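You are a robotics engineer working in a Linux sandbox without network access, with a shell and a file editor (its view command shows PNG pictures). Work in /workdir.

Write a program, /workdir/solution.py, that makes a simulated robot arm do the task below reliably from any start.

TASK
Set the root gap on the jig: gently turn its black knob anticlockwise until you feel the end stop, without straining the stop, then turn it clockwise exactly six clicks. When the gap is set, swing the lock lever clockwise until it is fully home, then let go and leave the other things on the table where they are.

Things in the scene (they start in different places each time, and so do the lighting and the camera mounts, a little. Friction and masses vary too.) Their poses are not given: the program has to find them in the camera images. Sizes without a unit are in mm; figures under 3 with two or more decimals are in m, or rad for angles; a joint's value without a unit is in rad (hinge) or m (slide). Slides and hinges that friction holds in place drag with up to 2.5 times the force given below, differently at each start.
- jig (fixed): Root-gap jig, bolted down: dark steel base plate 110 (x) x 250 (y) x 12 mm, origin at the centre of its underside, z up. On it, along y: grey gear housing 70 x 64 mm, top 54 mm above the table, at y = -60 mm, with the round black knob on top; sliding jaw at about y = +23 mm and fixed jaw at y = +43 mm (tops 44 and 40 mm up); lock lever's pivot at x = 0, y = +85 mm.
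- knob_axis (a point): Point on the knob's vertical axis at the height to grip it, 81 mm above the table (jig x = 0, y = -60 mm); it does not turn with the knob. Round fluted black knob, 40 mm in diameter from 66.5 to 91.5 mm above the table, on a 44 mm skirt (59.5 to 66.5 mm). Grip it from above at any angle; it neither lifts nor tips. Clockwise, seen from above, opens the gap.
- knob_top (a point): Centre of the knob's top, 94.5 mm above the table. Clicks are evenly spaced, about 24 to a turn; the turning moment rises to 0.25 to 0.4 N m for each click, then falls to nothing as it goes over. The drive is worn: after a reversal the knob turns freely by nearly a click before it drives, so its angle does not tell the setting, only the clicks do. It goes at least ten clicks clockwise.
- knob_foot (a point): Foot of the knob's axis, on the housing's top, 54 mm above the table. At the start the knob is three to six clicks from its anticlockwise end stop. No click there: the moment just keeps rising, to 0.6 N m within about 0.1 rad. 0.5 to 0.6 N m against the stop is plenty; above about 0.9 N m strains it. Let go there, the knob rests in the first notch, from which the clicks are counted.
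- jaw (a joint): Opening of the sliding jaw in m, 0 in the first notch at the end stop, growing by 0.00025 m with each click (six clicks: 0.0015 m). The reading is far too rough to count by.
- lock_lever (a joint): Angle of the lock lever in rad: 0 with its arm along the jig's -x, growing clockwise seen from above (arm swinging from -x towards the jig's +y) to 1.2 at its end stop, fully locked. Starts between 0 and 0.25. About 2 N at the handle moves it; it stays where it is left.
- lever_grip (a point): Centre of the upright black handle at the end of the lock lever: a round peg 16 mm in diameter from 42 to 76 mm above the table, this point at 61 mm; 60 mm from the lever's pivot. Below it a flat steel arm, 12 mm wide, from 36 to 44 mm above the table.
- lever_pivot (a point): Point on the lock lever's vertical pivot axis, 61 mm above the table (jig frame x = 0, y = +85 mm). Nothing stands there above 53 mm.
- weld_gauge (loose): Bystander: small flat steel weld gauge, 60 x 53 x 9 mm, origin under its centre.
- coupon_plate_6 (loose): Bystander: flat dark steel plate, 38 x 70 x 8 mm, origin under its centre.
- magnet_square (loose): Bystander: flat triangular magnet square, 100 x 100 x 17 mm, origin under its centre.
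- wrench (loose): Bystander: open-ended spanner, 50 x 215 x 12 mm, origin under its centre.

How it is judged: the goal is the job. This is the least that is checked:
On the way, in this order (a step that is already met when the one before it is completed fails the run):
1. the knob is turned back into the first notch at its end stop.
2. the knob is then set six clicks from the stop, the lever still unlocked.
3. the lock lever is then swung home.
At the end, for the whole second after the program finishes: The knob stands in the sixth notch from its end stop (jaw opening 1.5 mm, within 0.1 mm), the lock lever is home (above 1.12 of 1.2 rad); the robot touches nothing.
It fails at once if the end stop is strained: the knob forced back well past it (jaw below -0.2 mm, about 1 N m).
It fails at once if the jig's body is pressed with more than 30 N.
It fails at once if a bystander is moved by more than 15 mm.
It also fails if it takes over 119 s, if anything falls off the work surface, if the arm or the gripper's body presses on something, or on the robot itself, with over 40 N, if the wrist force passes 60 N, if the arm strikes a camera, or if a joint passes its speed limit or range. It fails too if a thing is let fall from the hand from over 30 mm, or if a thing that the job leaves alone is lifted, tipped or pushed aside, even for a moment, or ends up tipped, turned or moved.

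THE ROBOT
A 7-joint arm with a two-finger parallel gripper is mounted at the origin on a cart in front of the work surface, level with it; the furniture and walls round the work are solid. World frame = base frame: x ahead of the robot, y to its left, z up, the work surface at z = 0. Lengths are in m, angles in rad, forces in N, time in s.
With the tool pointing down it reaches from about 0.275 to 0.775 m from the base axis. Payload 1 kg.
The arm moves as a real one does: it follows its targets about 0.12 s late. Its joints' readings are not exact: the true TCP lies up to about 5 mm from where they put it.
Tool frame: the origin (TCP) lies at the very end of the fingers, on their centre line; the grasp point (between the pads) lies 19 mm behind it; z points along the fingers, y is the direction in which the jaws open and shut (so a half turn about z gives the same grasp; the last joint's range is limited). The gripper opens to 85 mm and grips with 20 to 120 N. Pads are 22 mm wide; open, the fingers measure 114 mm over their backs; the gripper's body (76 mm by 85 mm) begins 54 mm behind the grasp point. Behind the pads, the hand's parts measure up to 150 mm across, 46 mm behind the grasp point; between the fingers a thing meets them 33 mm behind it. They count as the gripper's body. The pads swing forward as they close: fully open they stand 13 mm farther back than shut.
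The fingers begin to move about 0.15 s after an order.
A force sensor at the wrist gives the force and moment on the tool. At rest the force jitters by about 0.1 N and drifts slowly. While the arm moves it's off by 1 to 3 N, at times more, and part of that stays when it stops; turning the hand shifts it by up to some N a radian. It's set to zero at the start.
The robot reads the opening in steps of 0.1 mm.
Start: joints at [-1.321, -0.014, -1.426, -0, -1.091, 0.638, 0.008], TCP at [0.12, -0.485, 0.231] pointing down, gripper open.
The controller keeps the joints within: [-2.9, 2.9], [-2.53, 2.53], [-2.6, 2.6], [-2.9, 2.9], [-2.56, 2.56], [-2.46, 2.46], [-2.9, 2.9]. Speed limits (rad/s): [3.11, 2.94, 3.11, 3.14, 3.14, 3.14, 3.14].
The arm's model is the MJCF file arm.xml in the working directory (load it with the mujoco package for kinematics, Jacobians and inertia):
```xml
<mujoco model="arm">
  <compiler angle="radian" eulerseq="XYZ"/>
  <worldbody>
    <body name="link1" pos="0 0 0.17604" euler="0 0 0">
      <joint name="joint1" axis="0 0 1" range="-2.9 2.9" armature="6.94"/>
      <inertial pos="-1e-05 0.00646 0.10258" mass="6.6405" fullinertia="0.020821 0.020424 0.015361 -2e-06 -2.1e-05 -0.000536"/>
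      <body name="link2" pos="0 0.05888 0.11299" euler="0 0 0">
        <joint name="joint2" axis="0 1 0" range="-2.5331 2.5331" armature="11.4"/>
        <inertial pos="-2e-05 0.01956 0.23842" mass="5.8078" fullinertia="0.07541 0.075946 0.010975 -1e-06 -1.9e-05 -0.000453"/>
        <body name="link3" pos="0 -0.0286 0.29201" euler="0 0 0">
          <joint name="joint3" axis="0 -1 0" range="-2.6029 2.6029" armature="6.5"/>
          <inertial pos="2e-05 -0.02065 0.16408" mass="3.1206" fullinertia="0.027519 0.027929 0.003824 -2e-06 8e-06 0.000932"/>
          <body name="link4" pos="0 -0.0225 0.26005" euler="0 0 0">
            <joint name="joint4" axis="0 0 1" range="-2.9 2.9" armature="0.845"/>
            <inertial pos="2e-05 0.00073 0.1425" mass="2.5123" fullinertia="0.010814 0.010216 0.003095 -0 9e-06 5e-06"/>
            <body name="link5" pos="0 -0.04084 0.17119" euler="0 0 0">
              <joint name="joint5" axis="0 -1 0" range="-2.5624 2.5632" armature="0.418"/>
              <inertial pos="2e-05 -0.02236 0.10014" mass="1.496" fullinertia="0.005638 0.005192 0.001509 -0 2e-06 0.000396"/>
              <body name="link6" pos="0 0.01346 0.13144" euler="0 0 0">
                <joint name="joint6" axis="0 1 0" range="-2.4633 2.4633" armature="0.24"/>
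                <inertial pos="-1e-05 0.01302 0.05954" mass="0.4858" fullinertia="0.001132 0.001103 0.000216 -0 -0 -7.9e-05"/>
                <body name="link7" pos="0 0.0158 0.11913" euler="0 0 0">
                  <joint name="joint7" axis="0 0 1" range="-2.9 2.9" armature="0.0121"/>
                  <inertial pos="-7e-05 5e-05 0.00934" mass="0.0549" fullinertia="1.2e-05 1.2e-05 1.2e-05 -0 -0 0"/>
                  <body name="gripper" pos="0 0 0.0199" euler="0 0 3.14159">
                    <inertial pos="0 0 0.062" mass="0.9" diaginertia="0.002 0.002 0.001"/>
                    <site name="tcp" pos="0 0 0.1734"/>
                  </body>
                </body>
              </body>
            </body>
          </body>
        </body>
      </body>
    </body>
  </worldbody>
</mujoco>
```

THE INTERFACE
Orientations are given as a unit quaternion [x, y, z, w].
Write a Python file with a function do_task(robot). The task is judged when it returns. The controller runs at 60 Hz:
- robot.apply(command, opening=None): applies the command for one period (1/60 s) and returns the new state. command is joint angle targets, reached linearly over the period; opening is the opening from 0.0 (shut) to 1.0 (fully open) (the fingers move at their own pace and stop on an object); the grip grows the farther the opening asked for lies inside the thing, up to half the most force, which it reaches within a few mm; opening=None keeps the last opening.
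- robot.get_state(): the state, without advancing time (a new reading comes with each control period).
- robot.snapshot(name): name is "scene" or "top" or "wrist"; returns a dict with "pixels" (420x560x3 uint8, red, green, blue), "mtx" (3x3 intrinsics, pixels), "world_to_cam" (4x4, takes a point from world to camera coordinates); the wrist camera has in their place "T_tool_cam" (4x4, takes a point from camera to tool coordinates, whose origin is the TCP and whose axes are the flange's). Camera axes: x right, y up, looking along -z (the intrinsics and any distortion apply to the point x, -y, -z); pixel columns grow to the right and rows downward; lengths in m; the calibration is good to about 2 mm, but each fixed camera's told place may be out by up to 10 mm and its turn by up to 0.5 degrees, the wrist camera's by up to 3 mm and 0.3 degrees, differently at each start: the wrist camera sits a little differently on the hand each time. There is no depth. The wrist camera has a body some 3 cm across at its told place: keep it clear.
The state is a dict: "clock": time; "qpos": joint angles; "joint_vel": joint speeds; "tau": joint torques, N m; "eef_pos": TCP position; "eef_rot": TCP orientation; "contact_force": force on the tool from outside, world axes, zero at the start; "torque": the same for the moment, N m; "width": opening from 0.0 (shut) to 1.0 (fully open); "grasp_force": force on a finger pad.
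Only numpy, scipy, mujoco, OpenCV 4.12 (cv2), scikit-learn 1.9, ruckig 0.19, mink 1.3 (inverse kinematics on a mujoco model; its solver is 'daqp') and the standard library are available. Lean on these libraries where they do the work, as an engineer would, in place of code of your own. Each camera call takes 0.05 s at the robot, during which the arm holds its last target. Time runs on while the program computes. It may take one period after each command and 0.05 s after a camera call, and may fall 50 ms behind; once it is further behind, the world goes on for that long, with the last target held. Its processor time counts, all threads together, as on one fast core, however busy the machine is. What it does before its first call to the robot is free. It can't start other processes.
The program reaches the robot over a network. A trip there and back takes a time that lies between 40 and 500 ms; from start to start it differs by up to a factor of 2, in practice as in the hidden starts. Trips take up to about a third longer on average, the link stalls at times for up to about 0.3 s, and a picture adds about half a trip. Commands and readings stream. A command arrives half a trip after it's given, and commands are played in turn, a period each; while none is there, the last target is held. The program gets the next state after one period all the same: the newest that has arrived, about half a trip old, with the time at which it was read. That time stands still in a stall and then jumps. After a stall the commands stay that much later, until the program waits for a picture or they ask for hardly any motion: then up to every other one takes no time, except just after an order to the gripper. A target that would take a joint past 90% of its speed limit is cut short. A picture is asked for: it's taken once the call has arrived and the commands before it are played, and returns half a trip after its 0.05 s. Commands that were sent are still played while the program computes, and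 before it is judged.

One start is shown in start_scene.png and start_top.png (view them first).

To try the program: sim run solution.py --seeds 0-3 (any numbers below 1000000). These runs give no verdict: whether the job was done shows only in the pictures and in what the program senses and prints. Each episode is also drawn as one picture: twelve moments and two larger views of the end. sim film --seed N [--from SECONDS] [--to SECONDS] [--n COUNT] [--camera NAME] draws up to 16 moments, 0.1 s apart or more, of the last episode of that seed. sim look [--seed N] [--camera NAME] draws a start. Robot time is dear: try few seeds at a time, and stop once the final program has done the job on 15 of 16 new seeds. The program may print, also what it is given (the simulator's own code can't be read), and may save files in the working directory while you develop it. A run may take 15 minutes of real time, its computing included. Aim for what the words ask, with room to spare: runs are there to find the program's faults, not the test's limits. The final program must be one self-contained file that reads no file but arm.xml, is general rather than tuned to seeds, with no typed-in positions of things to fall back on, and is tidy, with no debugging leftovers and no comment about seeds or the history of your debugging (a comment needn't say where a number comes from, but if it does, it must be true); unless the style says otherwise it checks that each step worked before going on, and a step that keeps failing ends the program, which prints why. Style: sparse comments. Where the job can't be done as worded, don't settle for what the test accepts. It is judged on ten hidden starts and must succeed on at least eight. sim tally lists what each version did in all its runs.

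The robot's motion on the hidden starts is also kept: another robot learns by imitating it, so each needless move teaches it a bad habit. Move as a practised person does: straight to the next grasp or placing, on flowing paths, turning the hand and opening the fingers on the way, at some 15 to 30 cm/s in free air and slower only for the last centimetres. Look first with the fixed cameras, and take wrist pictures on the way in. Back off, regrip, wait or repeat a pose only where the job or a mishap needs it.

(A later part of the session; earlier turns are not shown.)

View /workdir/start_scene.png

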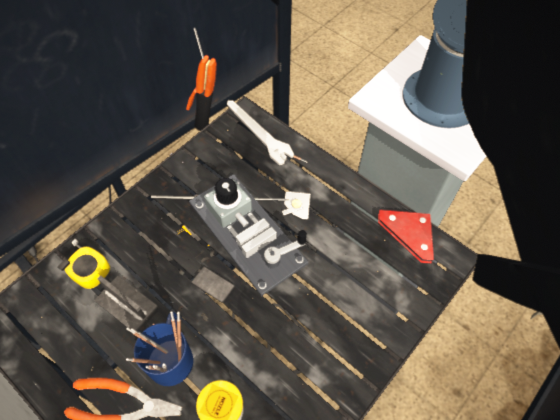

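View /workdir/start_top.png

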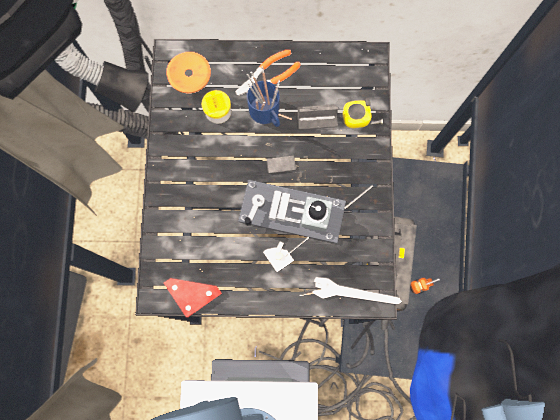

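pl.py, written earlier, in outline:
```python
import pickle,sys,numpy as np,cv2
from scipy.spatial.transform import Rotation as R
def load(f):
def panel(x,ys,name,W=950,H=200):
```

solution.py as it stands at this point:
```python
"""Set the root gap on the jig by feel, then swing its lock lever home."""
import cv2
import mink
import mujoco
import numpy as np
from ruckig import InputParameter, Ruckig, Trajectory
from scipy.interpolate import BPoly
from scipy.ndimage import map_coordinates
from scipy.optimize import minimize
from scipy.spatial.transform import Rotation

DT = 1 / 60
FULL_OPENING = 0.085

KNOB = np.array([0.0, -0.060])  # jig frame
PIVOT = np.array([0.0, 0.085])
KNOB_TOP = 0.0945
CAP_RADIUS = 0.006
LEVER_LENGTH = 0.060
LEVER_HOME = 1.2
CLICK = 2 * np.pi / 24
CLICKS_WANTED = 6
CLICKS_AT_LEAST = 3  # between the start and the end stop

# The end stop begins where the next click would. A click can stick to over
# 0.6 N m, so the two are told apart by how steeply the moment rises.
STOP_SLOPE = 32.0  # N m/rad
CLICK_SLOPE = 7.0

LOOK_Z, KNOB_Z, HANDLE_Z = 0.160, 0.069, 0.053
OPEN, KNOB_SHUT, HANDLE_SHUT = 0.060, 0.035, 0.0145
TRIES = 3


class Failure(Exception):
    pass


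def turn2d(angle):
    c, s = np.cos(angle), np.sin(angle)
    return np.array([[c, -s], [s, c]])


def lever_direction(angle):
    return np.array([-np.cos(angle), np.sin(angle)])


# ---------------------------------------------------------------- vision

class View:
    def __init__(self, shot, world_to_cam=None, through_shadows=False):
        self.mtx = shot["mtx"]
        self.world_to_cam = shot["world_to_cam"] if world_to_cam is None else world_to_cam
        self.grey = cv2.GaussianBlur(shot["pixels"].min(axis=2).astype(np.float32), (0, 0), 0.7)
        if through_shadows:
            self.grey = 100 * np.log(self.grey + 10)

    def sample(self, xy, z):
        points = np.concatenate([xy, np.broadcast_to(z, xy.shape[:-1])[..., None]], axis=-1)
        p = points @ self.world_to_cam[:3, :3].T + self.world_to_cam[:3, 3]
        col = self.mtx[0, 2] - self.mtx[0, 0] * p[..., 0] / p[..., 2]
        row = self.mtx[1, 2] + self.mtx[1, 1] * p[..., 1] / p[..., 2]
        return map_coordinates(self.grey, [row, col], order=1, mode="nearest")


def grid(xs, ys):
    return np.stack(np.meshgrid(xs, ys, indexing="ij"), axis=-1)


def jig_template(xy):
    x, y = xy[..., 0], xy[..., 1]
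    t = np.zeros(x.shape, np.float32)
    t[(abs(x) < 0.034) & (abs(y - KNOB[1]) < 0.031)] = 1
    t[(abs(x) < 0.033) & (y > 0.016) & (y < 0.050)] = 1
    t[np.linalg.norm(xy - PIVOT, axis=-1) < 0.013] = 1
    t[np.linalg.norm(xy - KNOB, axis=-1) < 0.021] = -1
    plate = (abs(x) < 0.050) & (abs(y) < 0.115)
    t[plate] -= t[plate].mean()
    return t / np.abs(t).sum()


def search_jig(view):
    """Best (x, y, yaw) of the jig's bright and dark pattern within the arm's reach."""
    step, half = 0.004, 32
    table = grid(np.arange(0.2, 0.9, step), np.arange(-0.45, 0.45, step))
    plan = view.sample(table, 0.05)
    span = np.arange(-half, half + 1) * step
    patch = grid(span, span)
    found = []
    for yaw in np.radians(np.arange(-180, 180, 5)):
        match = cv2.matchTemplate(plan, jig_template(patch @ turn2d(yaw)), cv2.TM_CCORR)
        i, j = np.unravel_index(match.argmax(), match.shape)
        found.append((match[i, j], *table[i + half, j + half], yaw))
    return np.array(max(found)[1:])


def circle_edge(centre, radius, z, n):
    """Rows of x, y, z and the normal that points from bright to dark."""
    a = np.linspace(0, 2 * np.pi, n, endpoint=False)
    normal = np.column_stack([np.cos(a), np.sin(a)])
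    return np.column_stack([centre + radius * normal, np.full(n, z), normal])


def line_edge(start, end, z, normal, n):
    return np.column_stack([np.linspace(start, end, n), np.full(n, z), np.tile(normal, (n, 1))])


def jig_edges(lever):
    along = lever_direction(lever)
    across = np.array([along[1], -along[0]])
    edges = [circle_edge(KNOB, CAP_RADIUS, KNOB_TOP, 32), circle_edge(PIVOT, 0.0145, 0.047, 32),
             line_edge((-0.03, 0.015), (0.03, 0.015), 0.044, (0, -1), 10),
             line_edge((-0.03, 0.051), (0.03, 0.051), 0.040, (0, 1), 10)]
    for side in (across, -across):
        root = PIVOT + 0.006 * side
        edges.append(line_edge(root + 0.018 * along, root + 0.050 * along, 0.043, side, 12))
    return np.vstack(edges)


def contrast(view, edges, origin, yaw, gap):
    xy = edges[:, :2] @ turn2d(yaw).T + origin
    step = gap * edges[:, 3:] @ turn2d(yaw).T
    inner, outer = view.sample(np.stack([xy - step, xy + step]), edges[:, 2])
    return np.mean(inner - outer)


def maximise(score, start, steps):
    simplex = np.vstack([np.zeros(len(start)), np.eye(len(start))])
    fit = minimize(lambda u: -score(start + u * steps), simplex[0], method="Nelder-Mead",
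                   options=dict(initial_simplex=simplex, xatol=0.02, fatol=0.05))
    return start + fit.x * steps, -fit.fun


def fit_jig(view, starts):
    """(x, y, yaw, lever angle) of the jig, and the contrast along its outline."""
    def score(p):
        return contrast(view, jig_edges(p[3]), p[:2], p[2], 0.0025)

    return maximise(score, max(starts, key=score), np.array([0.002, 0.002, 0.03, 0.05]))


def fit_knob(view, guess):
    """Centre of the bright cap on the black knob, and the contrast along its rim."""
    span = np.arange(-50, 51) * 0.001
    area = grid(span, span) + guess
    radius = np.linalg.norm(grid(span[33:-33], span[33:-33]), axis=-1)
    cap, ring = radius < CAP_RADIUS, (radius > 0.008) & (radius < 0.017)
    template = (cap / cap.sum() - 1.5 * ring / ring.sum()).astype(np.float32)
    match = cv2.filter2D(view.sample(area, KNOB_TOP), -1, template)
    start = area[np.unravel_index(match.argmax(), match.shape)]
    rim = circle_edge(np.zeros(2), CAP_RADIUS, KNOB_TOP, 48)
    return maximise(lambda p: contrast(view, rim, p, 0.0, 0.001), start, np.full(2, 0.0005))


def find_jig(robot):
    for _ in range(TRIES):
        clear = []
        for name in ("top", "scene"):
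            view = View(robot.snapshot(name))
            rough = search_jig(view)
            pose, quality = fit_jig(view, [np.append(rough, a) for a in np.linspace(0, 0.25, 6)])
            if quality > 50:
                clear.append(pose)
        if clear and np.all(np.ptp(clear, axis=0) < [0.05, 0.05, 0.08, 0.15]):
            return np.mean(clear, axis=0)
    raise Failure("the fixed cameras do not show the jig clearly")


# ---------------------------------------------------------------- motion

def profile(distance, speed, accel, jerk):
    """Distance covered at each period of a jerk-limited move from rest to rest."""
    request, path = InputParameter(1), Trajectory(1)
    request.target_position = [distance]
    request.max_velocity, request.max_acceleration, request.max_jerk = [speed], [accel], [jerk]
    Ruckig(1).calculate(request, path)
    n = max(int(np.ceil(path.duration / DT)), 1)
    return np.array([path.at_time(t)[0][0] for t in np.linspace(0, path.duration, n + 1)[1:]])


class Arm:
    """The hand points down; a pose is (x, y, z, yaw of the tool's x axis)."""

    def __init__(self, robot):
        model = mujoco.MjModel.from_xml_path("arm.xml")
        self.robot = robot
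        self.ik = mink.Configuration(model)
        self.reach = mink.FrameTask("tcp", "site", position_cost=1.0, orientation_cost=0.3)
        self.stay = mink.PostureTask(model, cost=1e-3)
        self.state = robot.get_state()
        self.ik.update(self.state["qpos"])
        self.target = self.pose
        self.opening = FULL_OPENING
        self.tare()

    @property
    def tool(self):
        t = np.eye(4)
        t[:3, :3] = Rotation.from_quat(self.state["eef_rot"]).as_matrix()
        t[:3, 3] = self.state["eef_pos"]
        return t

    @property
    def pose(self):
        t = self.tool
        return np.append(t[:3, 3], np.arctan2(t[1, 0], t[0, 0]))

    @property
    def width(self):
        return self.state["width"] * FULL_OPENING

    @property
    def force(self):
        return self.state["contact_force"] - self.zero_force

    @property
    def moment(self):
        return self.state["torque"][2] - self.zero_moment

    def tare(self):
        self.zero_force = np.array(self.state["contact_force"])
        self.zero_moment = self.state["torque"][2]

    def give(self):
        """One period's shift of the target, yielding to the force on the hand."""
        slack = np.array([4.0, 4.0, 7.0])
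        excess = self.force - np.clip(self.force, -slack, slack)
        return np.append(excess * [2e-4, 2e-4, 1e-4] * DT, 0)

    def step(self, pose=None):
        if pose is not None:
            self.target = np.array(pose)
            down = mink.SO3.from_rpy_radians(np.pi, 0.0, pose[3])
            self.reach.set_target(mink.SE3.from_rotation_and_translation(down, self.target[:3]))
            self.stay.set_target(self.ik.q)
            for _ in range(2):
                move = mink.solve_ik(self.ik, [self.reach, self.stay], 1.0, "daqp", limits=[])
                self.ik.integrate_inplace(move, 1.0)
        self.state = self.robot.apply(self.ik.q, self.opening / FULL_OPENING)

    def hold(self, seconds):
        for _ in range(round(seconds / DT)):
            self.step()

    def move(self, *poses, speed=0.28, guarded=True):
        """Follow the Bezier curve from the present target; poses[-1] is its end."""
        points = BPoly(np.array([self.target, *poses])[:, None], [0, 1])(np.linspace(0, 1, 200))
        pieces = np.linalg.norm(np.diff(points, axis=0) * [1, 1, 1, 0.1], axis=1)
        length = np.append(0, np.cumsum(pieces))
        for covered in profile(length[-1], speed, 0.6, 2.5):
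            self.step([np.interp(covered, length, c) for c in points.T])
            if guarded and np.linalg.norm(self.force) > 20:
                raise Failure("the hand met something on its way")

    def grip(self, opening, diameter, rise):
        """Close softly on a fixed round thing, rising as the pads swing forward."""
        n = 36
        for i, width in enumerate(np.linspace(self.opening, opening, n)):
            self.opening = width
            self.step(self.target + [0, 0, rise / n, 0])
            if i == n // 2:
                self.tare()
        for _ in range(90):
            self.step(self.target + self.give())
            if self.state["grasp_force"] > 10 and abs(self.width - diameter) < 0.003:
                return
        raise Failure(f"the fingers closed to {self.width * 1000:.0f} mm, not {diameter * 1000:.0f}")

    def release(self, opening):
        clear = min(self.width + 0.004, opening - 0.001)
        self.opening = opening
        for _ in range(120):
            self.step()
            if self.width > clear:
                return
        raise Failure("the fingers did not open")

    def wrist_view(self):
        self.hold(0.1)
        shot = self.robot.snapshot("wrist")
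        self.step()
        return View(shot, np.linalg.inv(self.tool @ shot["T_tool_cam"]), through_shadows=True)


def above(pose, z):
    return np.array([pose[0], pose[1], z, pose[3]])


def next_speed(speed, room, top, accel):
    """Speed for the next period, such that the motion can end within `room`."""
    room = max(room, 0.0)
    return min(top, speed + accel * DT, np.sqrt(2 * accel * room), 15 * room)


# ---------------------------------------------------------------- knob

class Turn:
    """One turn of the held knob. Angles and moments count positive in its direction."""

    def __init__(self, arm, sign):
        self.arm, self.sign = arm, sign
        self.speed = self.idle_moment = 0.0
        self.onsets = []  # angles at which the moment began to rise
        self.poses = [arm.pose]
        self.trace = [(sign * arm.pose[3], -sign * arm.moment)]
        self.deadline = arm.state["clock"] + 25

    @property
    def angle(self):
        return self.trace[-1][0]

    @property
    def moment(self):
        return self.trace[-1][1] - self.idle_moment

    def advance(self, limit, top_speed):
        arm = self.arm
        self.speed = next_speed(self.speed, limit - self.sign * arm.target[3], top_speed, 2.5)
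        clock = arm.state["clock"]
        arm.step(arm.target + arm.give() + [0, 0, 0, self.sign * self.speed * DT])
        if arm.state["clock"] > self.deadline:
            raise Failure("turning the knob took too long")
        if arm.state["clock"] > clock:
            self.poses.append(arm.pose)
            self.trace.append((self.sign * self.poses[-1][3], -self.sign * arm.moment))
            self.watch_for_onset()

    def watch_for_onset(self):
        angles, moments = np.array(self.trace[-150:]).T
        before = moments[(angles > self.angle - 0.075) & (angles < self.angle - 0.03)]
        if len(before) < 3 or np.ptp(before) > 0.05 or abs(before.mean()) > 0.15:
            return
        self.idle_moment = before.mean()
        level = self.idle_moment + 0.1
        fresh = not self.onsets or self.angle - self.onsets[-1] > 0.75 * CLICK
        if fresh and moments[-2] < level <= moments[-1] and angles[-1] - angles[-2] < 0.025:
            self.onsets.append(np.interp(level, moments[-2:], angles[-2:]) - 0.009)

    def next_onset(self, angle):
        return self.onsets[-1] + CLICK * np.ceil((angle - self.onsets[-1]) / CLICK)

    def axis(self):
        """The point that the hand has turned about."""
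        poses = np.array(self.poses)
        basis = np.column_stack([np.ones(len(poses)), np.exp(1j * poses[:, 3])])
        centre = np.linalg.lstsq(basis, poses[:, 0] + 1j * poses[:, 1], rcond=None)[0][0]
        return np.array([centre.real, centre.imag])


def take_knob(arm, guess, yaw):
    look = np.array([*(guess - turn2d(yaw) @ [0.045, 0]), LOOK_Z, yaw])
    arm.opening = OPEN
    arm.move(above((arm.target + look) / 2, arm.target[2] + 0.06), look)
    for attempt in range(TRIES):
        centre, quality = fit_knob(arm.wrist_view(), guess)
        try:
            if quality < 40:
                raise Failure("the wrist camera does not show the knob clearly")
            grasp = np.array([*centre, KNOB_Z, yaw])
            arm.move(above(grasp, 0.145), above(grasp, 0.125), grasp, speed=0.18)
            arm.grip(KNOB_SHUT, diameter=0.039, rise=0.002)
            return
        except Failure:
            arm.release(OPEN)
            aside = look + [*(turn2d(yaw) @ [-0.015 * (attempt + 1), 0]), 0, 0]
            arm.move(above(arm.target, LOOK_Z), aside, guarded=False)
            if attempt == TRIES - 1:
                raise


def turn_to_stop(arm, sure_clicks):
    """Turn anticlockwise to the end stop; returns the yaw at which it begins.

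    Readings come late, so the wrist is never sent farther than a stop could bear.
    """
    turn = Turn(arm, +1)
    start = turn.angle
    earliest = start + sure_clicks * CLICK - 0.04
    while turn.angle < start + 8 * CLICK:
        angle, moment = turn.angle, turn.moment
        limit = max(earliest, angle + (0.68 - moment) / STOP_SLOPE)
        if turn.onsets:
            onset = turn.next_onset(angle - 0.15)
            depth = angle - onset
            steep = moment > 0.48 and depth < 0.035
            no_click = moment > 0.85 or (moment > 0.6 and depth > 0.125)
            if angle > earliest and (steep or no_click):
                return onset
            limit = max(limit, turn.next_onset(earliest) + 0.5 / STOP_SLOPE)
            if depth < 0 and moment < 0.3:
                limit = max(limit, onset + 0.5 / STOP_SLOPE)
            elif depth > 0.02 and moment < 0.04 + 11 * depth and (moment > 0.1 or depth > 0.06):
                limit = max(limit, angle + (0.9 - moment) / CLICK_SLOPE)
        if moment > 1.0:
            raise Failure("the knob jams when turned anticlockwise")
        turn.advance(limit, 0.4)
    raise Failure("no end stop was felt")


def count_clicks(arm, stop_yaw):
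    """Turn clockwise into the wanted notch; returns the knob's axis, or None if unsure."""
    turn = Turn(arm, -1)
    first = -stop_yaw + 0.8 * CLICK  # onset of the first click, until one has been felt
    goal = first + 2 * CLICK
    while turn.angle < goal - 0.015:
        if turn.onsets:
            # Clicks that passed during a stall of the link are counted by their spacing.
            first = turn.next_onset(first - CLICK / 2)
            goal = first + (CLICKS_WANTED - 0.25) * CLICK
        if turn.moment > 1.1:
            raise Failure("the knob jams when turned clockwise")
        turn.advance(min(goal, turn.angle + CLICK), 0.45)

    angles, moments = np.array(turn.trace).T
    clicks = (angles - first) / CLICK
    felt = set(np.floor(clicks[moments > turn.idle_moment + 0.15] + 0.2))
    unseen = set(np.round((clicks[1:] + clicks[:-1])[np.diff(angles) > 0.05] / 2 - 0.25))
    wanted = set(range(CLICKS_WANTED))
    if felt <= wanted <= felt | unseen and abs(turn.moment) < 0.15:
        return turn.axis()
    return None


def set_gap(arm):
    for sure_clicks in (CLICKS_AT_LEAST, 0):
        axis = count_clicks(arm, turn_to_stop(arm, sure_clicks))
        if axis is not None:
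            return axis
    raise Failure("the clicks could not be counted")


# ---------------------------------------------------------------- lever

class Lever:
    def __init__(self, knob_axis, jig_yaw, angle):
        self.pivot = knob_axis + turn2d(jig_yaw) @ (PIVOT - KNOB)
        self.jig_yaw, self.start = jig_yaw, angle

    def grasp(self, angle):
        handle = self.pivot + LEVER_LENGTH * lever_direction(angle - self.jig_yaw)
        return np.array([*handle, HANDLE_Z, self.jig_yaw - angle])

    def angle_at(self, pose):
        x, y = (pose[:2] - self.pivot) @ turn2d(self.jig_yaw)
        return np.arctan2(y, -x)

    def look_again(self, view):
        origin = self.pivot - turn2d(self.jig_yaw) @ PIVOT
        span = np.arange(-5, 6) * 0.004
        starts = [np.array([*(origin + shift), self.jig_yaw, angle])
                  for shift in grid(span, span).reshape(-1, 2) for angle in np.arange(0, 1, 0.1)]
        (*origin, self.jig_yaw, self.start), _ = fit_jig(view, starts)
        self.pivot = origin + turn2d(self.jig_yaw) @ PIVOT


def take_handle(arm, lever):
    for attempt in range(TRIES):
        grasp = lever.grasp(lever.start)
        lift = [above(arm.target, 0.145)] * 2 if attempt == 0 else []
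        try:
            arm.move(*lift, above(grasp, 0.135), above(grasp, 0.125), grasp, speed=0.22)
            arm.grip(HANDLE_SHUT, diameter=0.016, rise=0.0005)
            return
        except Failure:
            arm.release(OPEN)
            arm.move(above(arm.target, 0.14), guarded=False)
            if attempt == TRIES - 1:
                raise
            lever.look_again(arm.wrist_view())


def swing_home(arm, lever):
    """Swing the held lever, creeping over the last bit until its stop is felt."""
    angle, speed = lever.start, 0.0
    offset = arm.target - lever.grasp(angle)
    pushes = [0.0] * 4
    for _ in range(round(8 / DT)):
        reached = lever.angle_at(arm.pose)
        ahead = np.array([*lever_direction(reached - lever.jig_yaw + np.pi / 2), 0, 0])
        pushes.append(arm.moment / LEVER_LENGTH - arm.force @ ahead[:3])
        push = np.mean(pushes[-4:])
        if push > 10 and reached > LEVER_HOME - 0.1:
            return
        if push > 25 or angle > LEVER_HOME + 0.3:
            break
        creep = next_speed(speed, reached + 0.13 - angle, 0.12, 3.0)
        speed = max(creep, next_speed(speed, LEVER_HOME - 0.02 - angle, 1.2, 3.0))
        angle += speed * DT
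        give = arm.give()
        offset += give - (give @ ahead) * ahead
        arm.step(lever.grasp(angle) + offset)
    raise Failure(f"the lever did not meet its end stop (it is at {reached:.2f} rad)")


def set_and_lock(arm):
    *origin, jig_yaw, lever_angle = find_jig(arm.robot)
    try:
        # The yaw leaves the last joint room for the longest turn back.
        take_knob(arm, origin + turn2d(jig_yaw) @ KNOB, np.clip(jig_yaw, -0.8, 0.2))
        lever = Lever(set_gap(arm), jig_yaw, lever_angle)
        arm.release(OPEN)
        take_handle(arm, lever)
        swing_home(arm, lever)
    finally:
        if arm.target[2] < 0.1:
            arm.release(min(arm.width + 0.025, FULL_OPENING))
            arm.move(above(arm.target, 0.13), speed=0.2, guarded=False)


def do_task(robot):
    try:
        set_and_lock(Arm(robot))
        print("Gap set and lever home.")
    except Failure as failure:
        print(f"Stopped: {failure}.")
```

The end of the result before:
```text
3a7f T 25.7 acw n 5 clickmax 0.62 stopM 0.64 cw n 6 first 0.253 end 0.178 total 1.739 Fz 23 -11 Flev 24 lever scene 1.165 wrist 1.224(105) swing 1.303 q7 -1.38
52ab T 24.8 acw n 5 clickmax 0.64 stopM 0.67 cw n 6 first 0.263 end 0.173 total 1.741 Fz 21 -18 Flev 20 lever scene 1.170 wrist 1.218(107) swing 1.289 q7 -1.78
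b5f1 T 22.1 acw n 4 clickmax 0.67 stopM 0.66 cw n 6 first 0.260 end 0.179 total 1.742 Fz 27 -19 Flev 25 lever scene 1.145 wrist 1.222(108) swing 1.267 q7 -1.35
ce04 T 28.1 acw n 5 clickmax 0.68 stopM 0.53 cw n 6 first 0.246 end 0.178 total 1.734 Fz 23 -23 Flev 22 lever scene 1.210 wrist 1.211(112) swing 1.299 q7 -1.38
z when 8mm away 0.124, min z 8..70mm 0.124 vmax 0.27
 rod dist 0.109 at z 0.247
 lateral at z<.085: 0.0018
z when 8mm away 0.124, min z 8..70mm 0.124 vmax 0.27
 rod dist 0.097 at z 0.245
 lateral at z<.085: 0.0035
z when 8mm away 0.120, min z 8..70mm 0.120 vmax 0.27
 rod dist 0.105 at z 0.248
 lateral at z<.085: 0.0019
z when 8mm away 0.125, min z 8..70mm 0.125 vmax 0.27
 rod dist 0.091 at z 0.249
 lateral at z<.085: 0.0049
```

```bash
cd /workdir; sed -i 's/(0.68 - moment)/(0.6 - moment)/; s/moment > 0.48 and/moment > 0.45 and/; s/0\.5 \/ STOP_SLOPE/0.45 \/ STOP_SLOPE/' solution.py
cat > fault.py <<'E'

_seen=set()
def _once(name,fn):
    f=globals()[name]
    def g(*a,**k):
        x=f(*a,**k)
        if name in _seen: return x
        _seen.add(name);return fn(x)
    globals()[name]=g
_once('fit_knob',lambda x:(x[0]+[-.04,0],x[1]))
_once('count_clicks',lambda x:None)
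_once('set_gap',lambda x:x+[-.021,0])
E
cat > lag.py <<'E'

_ap=Rec.apply
def _lag(s,q,o=None):
    _ap(s,q,o);return s.L[max(len(s.L)-25,0)][2] if (s.arm.target[2]<.1) else s.L[-1][2]
Rec.apply=_lag
E
mv d/L_* old; cat solution.py log.py dev.py fault.py > x.py; sim run x.py --seeds 24; cat solution.py log.py dev.py lag.py > x.py; sim run x.py --seeds 25; python chk.py; python pl.py d/L_*
```

View /workdir/z.png

```text
seed 24: ran (50.19 s)
  peaks (forces smoothed over 0.04 s; joint_speed as a share of its limit): {'wrist_N': 32.83, 'joint_speed': 0.21}
  printed:
    fit_jig 0.21 (array([ 0.5482, -0.0765,  0.0112,  0.2354]), np.float64(80.79376220703125))
    fit_jig 0.51 (array([ 0.5574, -0.0845, -0.0035,  0.2029]), np.float64(116.42283630371094))
    fit_knob 3.61 (array([ 0.5609, -0.1491]), np.float64(99.9620132446289))
    fit_knob 8.78 (array([ 0.5602, -0.1489]), np.float64(96.40985107421875))
    take_knob 10.87 None
    turn_to_stop 17.09 1.4243489714977824
    count_clicks 21.58 [ 0.5582 -0.1526]
    Stopped: turning the knob took too long.
    /workdir/d/L_c4b8_24274_1702.pkl
seed 24 drawn, picture: /workdir/pics/film_24_24.png
1 run
seed 25: ran (30.85 s)
  peaks (forces smoothed over 0.04 s; joint_speed as a share of its limit): {'wrist_N': 31.44, 'joint_speed': 0.4}
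  printed:
    fit_jig 0.26 (array([ 0.5817, -0.0641,  0.2959,  0.1353]), np.float64(92.9478988647461))
    fit_jig 0.67 (array([ 0.584 , -0.0626,  0.2698,  0.1137]), np.float64(122.34281921386719))
    fit_knob 4.0 (array([ 0.6079, -0.1203]), np.float64(97.4678955078125))
    take_knob 6.56 None
    turn_to_stop 13.09 1.2483679904490783
    count_clicks 19.41 [ 0.6094 -0.1236]
    take_handle 23.46 None
    swing_home 26.59 None
    Gap set and lever home.
    /workdir/d/L_2237_24305_1722.pkl
seed 25 drawn, picture: /workdir/pics/film_25_25.png
1 run
2237 T 29.1 acw n 4 clickmax 0.62 stopM 0.56 cw n 6 first 0.265 end 0.184 total 1.755 Fz 31 -17 Flev 24 lever scene 1.175 wrist 1.231(104) swing 1.325 q7 -1.46
Traceback (most recent call last):
  File "/workdir/chk.py", line 26, in <module>
    print(f[4:8],'T %.1f'%t[-1],'acw n',len(ca)-1,'clickmax %.2f'%(-mz[i0:i1][y[i0:i1]<y[i1]-.1]).max(),'stopM %.2f'%(-mz[kn&(y>y[i1]-.05)]).max(),'cw n',len(cw),'first %.3f'%(cw[0]+y[i1]),'end %.3f'%(-y[i2-3]-cw[-1]),'total %.3f'%(y[i1]-y[i2-3]),'Fz %.0f %.0f'%(d['F'][kn,2].max(),d['F'][kn,2].min()),'Flev %.0f'%np.linalg.norm(d['F'][lv],axis=1).max(),'lever scene %.3f wrist %.3f(%d)'%(a,p[3],q),'swing',round(j[2]-y[-1],3),'q7 %.2f'%d['q'][:,6].min())
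                                                                                                                                                                                                                                                                                                                          ~~~~~~~~~~~~~~~~~~~~~~~~~~~~~~~~~~~~~^^
ValueError: zero-size array to reduction operation maximum which has no identity
```

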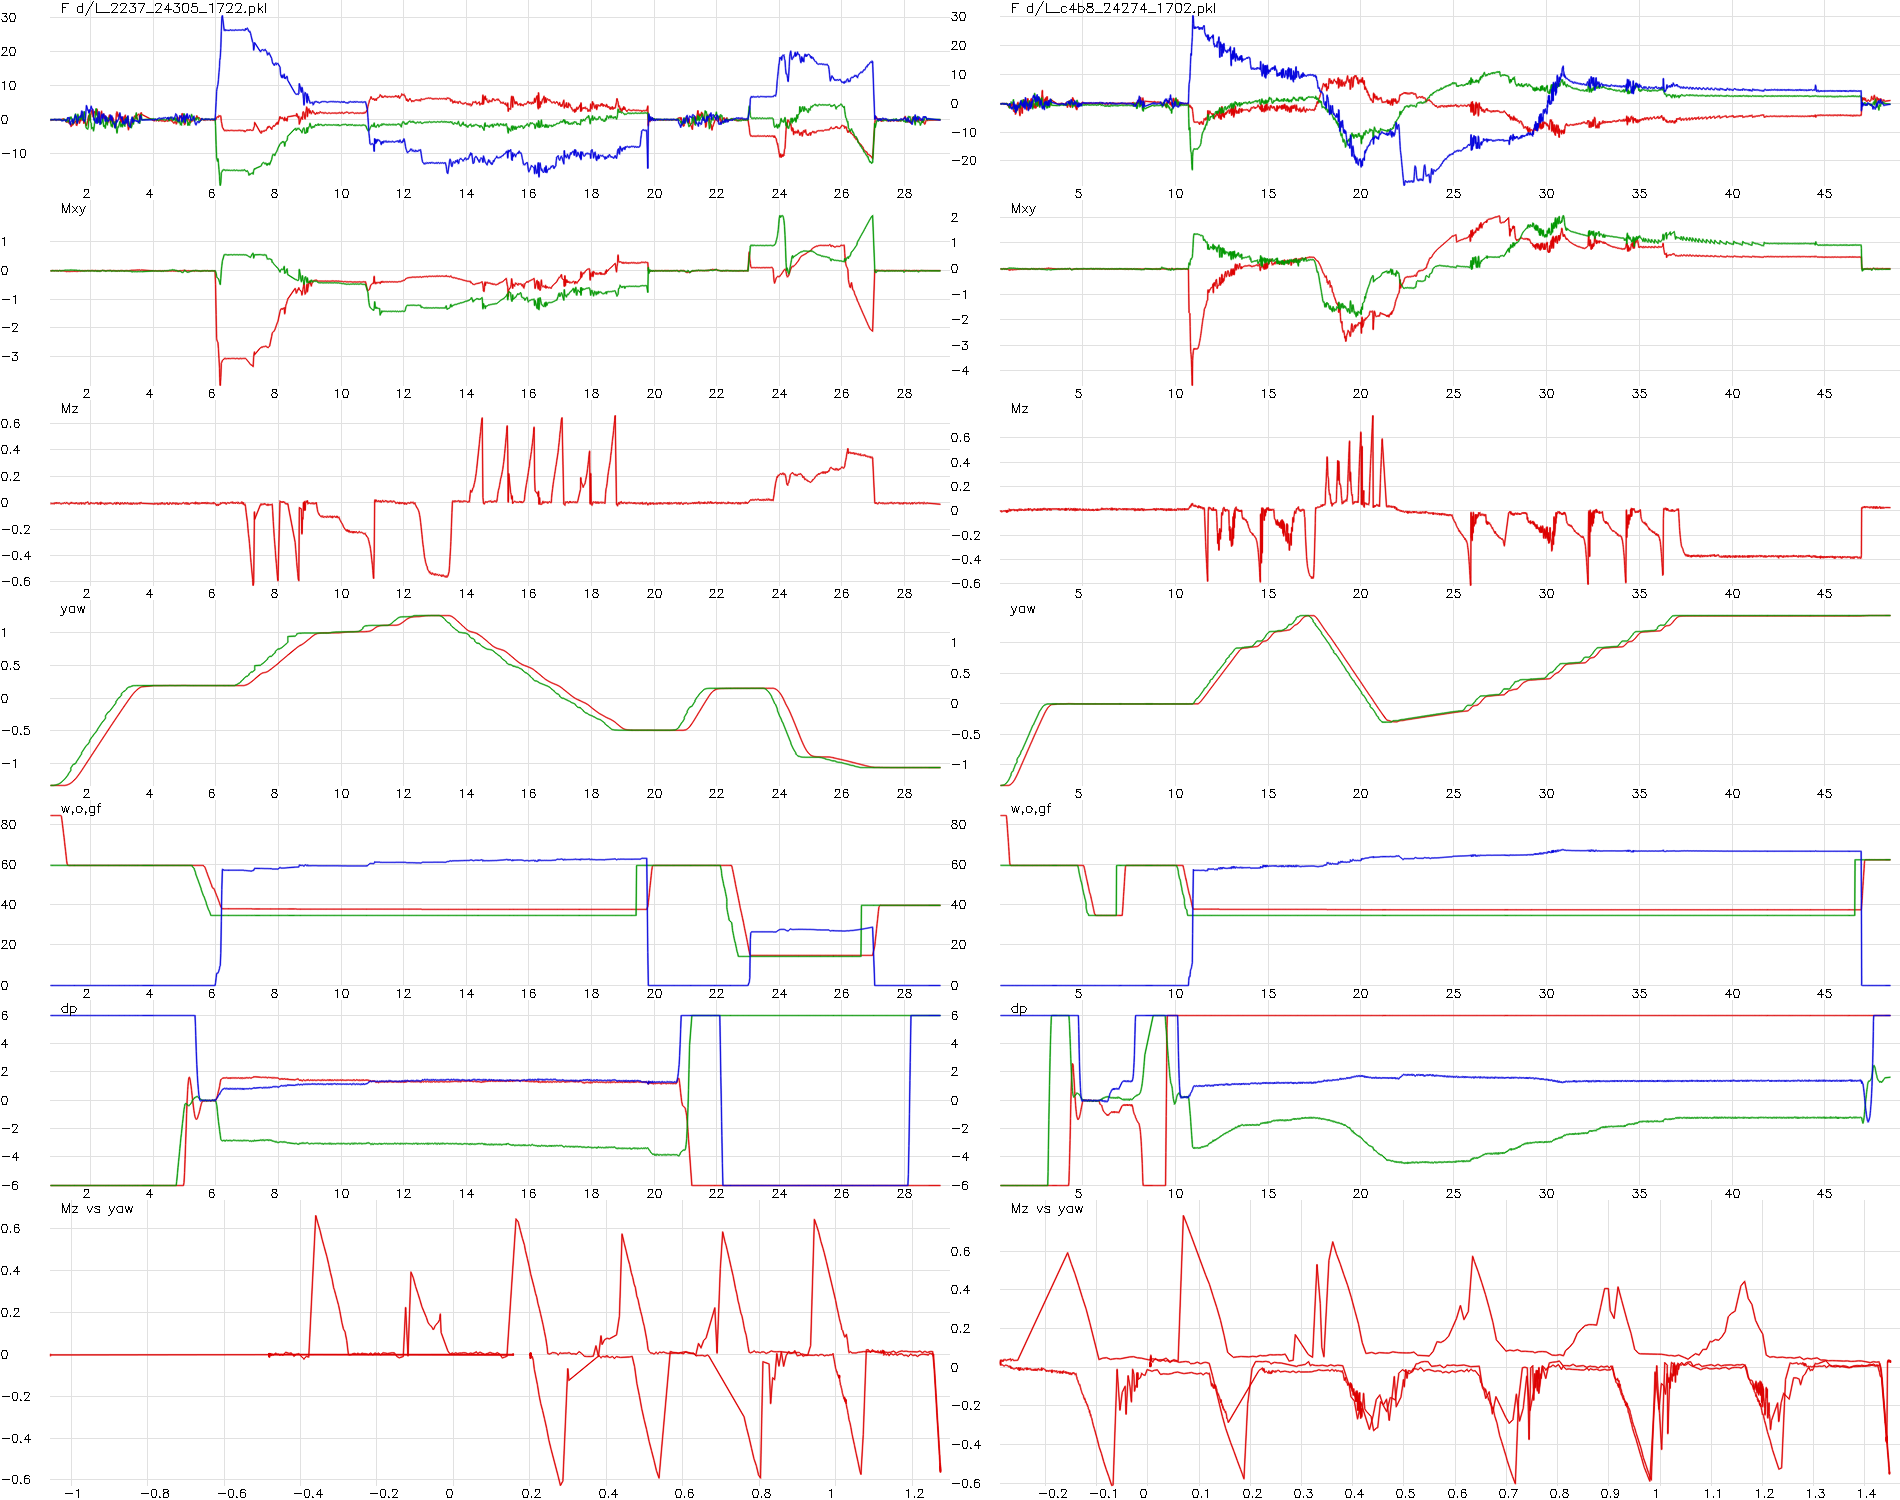

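```bash
cd /workdir; python - <<'E'
from pl import *;import glob
np.set_printoptions(precision=4,suppress=True,linewidth=190)
ims=[]
for f in glob.glob('d/L_*')+sorted(glob.glob('old/L_*_24[01]*')):
    d=load(f);i=d['S'][2][2];t=d['t']
    print(f,t[i-3:i+3],(d['p'][[i-6,i-1,i,i+3,i+8]]-d['tg'][i,:3])[:,1]*1e3,(d['p'][[i-6,i-1,i,i+3,i+8]]-d['tg'][i,:3])[:,0]*1e3)
    y=np.where(d['gf']>40,d['yaw'],-9);k=y>y.max()-.035
    k=np.where(k)[0];k=np.arange(k[-1]-min(len(k),700)-15,k[-1]);k=k[:200]
    ims.append(panel(t[k],[-d['M'][k,2],np.clip((d['tg'][k,3]-y.max())*32,-1,1),np.clip((d['yaw'][k]-y.max())*32,-1,1)],f,H=300))
cv2.imwrite('z.png',np.vstack([np.hstack(ims[i:i+2]) for i in range(0,8,2)]))
E
```

View /workdir/z.png

```text
d/L_c4b8_24274_1702.pkl [3.2667 3.2833 3.3    3.6083 3.625  3.6417] [-5.4365 -2.0781 -0.4017 -0.4399 -0.4031] [-10.2303  -4.8184  -0.5349  -0.4035  -0.2765]
d/L_2237_24305_1722.pkl [3.5833 3.6    3.6167 4.     4.0167 4.0333] [-6.5411 -3.1848 -0.3472 -0.3629 -0.4446] [-12.1627  -6.9208  -0.366   -0.2783  -0.2227]
old/L_27a6_24079_1465.pkl [3.2667 3.2833 3.2917 3.6917 3.7083 3.725 ] [-8.6954 -4.3565 -0.3949 -0.4182 -0.3664] [-16.6483  -9.471   -0.475   -0.3803  -0.2474]
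old/L_3a7f_24195_1573.pkl [3.5083 3.525  3.5417 3.925  3.925  3.9333] [-9.3105 -4.5672 -0.4588 -0.4859 -0.3739] [-15.0469  -8.3595  -0.1247  -0.0924   0.1573]
old/L_52ab_24194_1569.pkl [3.6833 3.6917 3.7083 4.05   4.0583 4.075 ] [-6.1424 -3.5147 -0.3144 -0.2799 -0.3626] [-11.6272  -7.7057  -0.5402  -0.4122  -0.2582]
old/L_b5f1_24192_1567.pkl [3.2417 3.2667 3.2833 3.6583 3.675  3.6917] [-15.6246  -7.953   -0.4987  -0.4848  -0.4393] [-22.5563 -12.5797  -0.603   -0.4558  -0.2638]
old/L_ce04_24198_1571.pkl [3.7833 3.7917 3.8083 4.3667 4.3833 4.3917] [-20.5013 -13.868   -0.4175  -0.4263  -0.3414] [-27.3244 -19.9947  -0.2853  -0.1995  -0.1638]
old/L_fc55_24082_1464.pkl [3.275  3.2917 3.3083 3.6333 3.65   3.6667] [-6.4708 -2.5683 -0.3967 -0.4251 -0.4383] [-11.9368  -5.8689  -0.5177  -0.4122  -0.3209]
```

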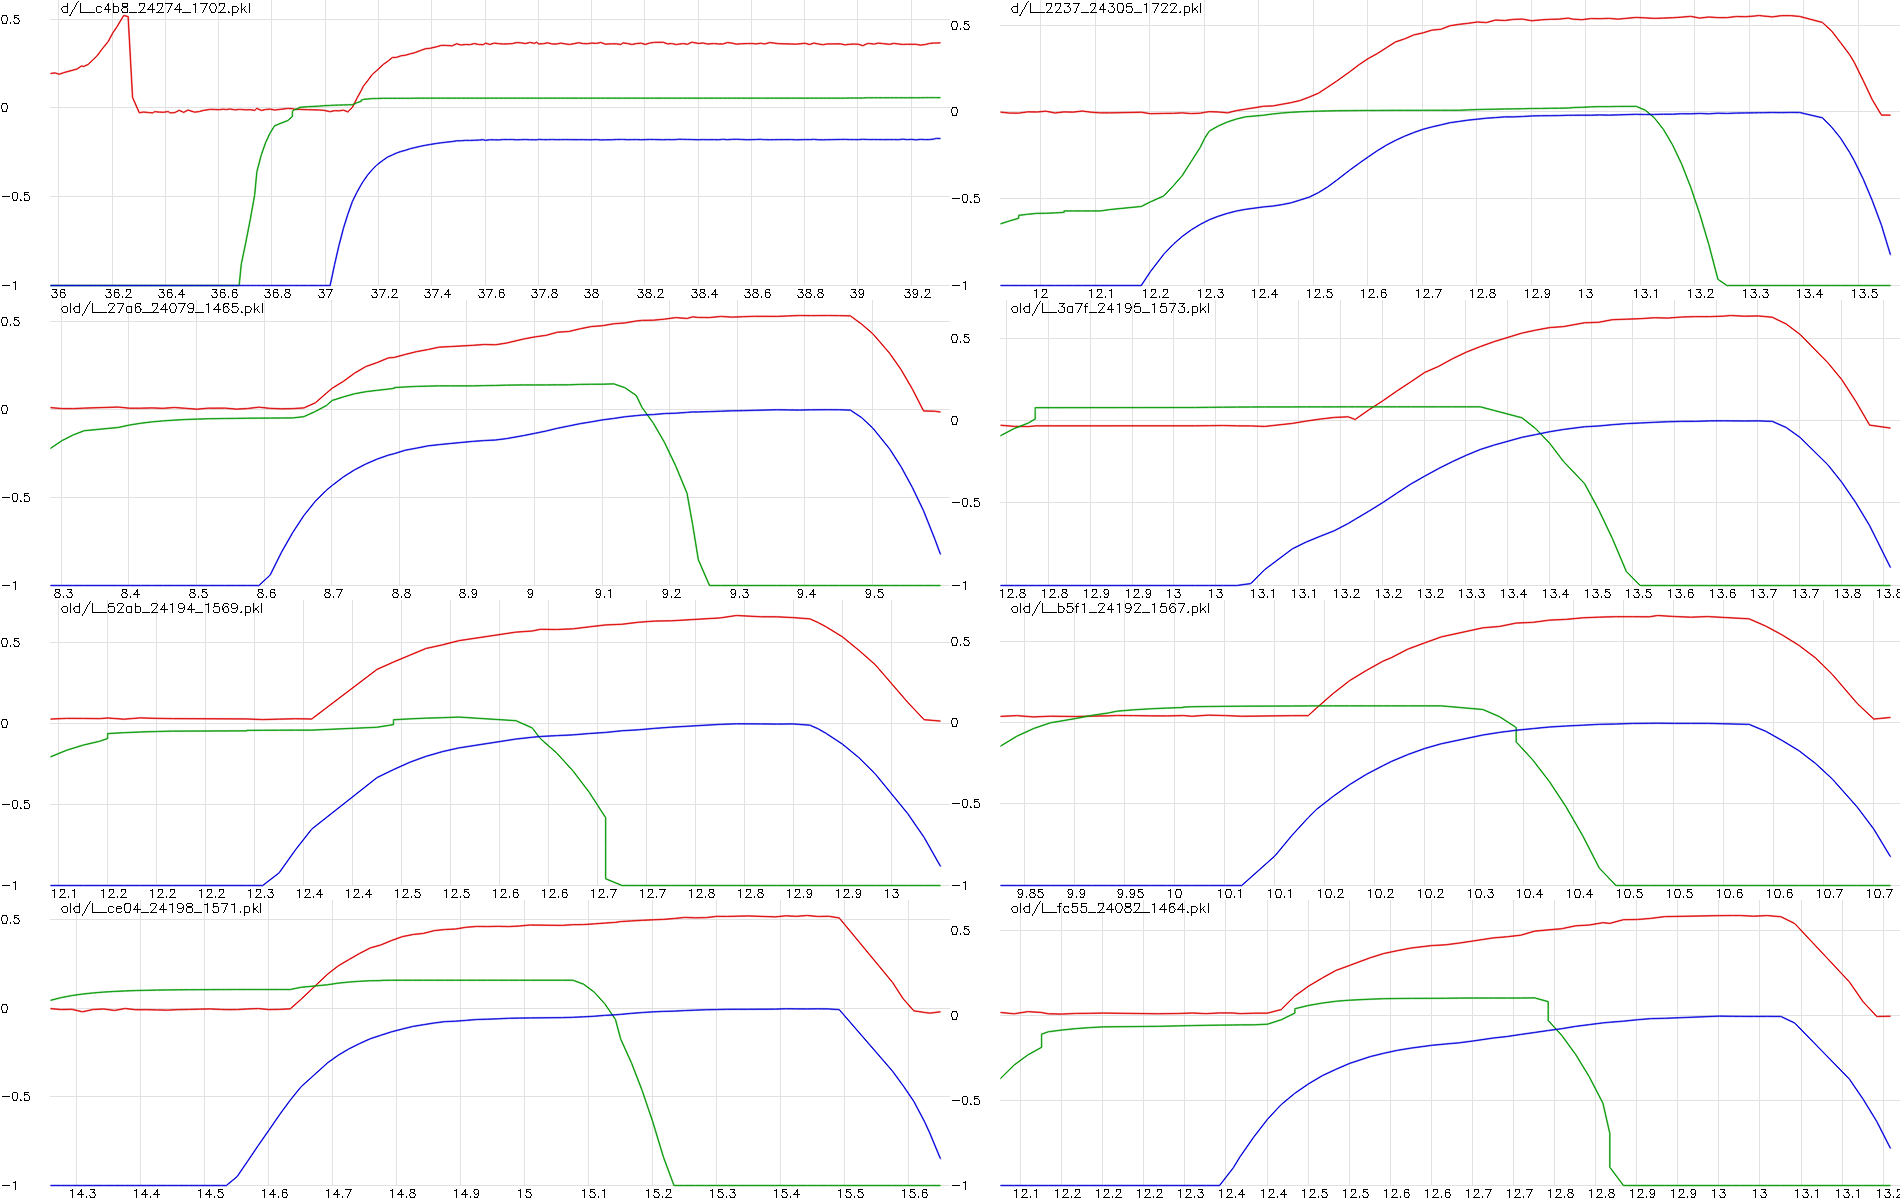

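```bash
cd /workdir; python - <<'E'
s=open('solution.py').read()
s=s.replace('''    def advance(self, limit, top_speed):
        arm = self.arm
        self.speed = next_speed(self.speed, limit - self.sign * arm.target[3], top_speed, 2.5)
''','''    def advance(self, limit, top_speed):
        arm = self.arm
        room = limit - self.sign * arm.target[3]
        creep = 0.008 if room > -0.012 else 0.0  # takes up the wrist's sag under load
        self.speed = max(creep, next_speed(self.speed, room, top_speed, 2.5))
''')
s=s.replace("rise=0.002)","rise=0.003)")
s=s.replace("TRIES = 3\n","TRIES = 3\nWRIST_CAMERA_TRIM = np.array([0.0, 0.0017, 0.0])  # measured hand-eye offset, tool frame\n")
s=s.replace('''        return View(shot, np.linalg.inv(self.tool @ shot["T_tool_cam"]), through_shadows=True)''','''        mount = np.array(shot["T_tool_cam"])
        mount[:3, 3] += WRIST_CAMERA_TRIM
        return View(shot, np.linalg.inv(self.tool @ mount), through_shadows=True)''')
s=s.replace('["clock"] + 25','["clock"] + 30')
open('solution.py','w').write(s)
E
mv d/L_* old; cat solution.py log.py dev.py fault.py > x.py; sim run x.py --seeds 24;  python pl.py d/L_*; python chk.py
```

View /workdir/z.png

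```text
seed 24: ran (61.13 s, 0.28 s of it while the program computed)
  peaks (forces smoothed over 0.04 s; joint_speed as a share of its limit): {'wrist_N': 27.15, 'joint_speed': 0.39}
  printed:
    fit_jig 0.21 (array([ 0.5482, -0.0765,  0.0112,  0.2354]), np.float64(80.79376220703125))
    fit_jig 0.51 (array([ 0.5574, -0.0845, -0.0035,  0.2029]), np.float64(116.42283630371094))
    fit_knob 3.61 (array([ 0.5609, -0.1508]), np.float64(99.96184539794922))
    fit_knob 8.78 (array([ 0.5604, -0.15  ]), np.float64(96.77737426757812))
    take_knob 10.9 None
    turn_to_stop 17.49 1.4475210043165425
    count_clicks 22.02 [ 0.5583 -0.1526]
    turn_to_stop 42.98 1.4476246105120427
    count_clicks 47.4 [ 0.5583 -0.1526]
    fit_jig 53.9 (array([ 0.5612, -0.0912, -0.01  ,  0.2427]), np.float64(98.99217224121094))
    take_handle 55.93 None
    swing_home 57.39 None
    Gap set and lever home.
    /workdir/d/L_c4b8_24395_1800.pkl
seed 24 drawn, picture: /workdir/pics/film_26_24.png
1 run
c4b8 T 59.4 acw n 5 clickmax 0.61 stopM 0.52 cw n 6 first 0.260 end 0.181 total 1.743 Fz 22 -28 Flev 25 lever scene 1.170 wrist 1.213(125) swing 1.208 q7 -1.73
```

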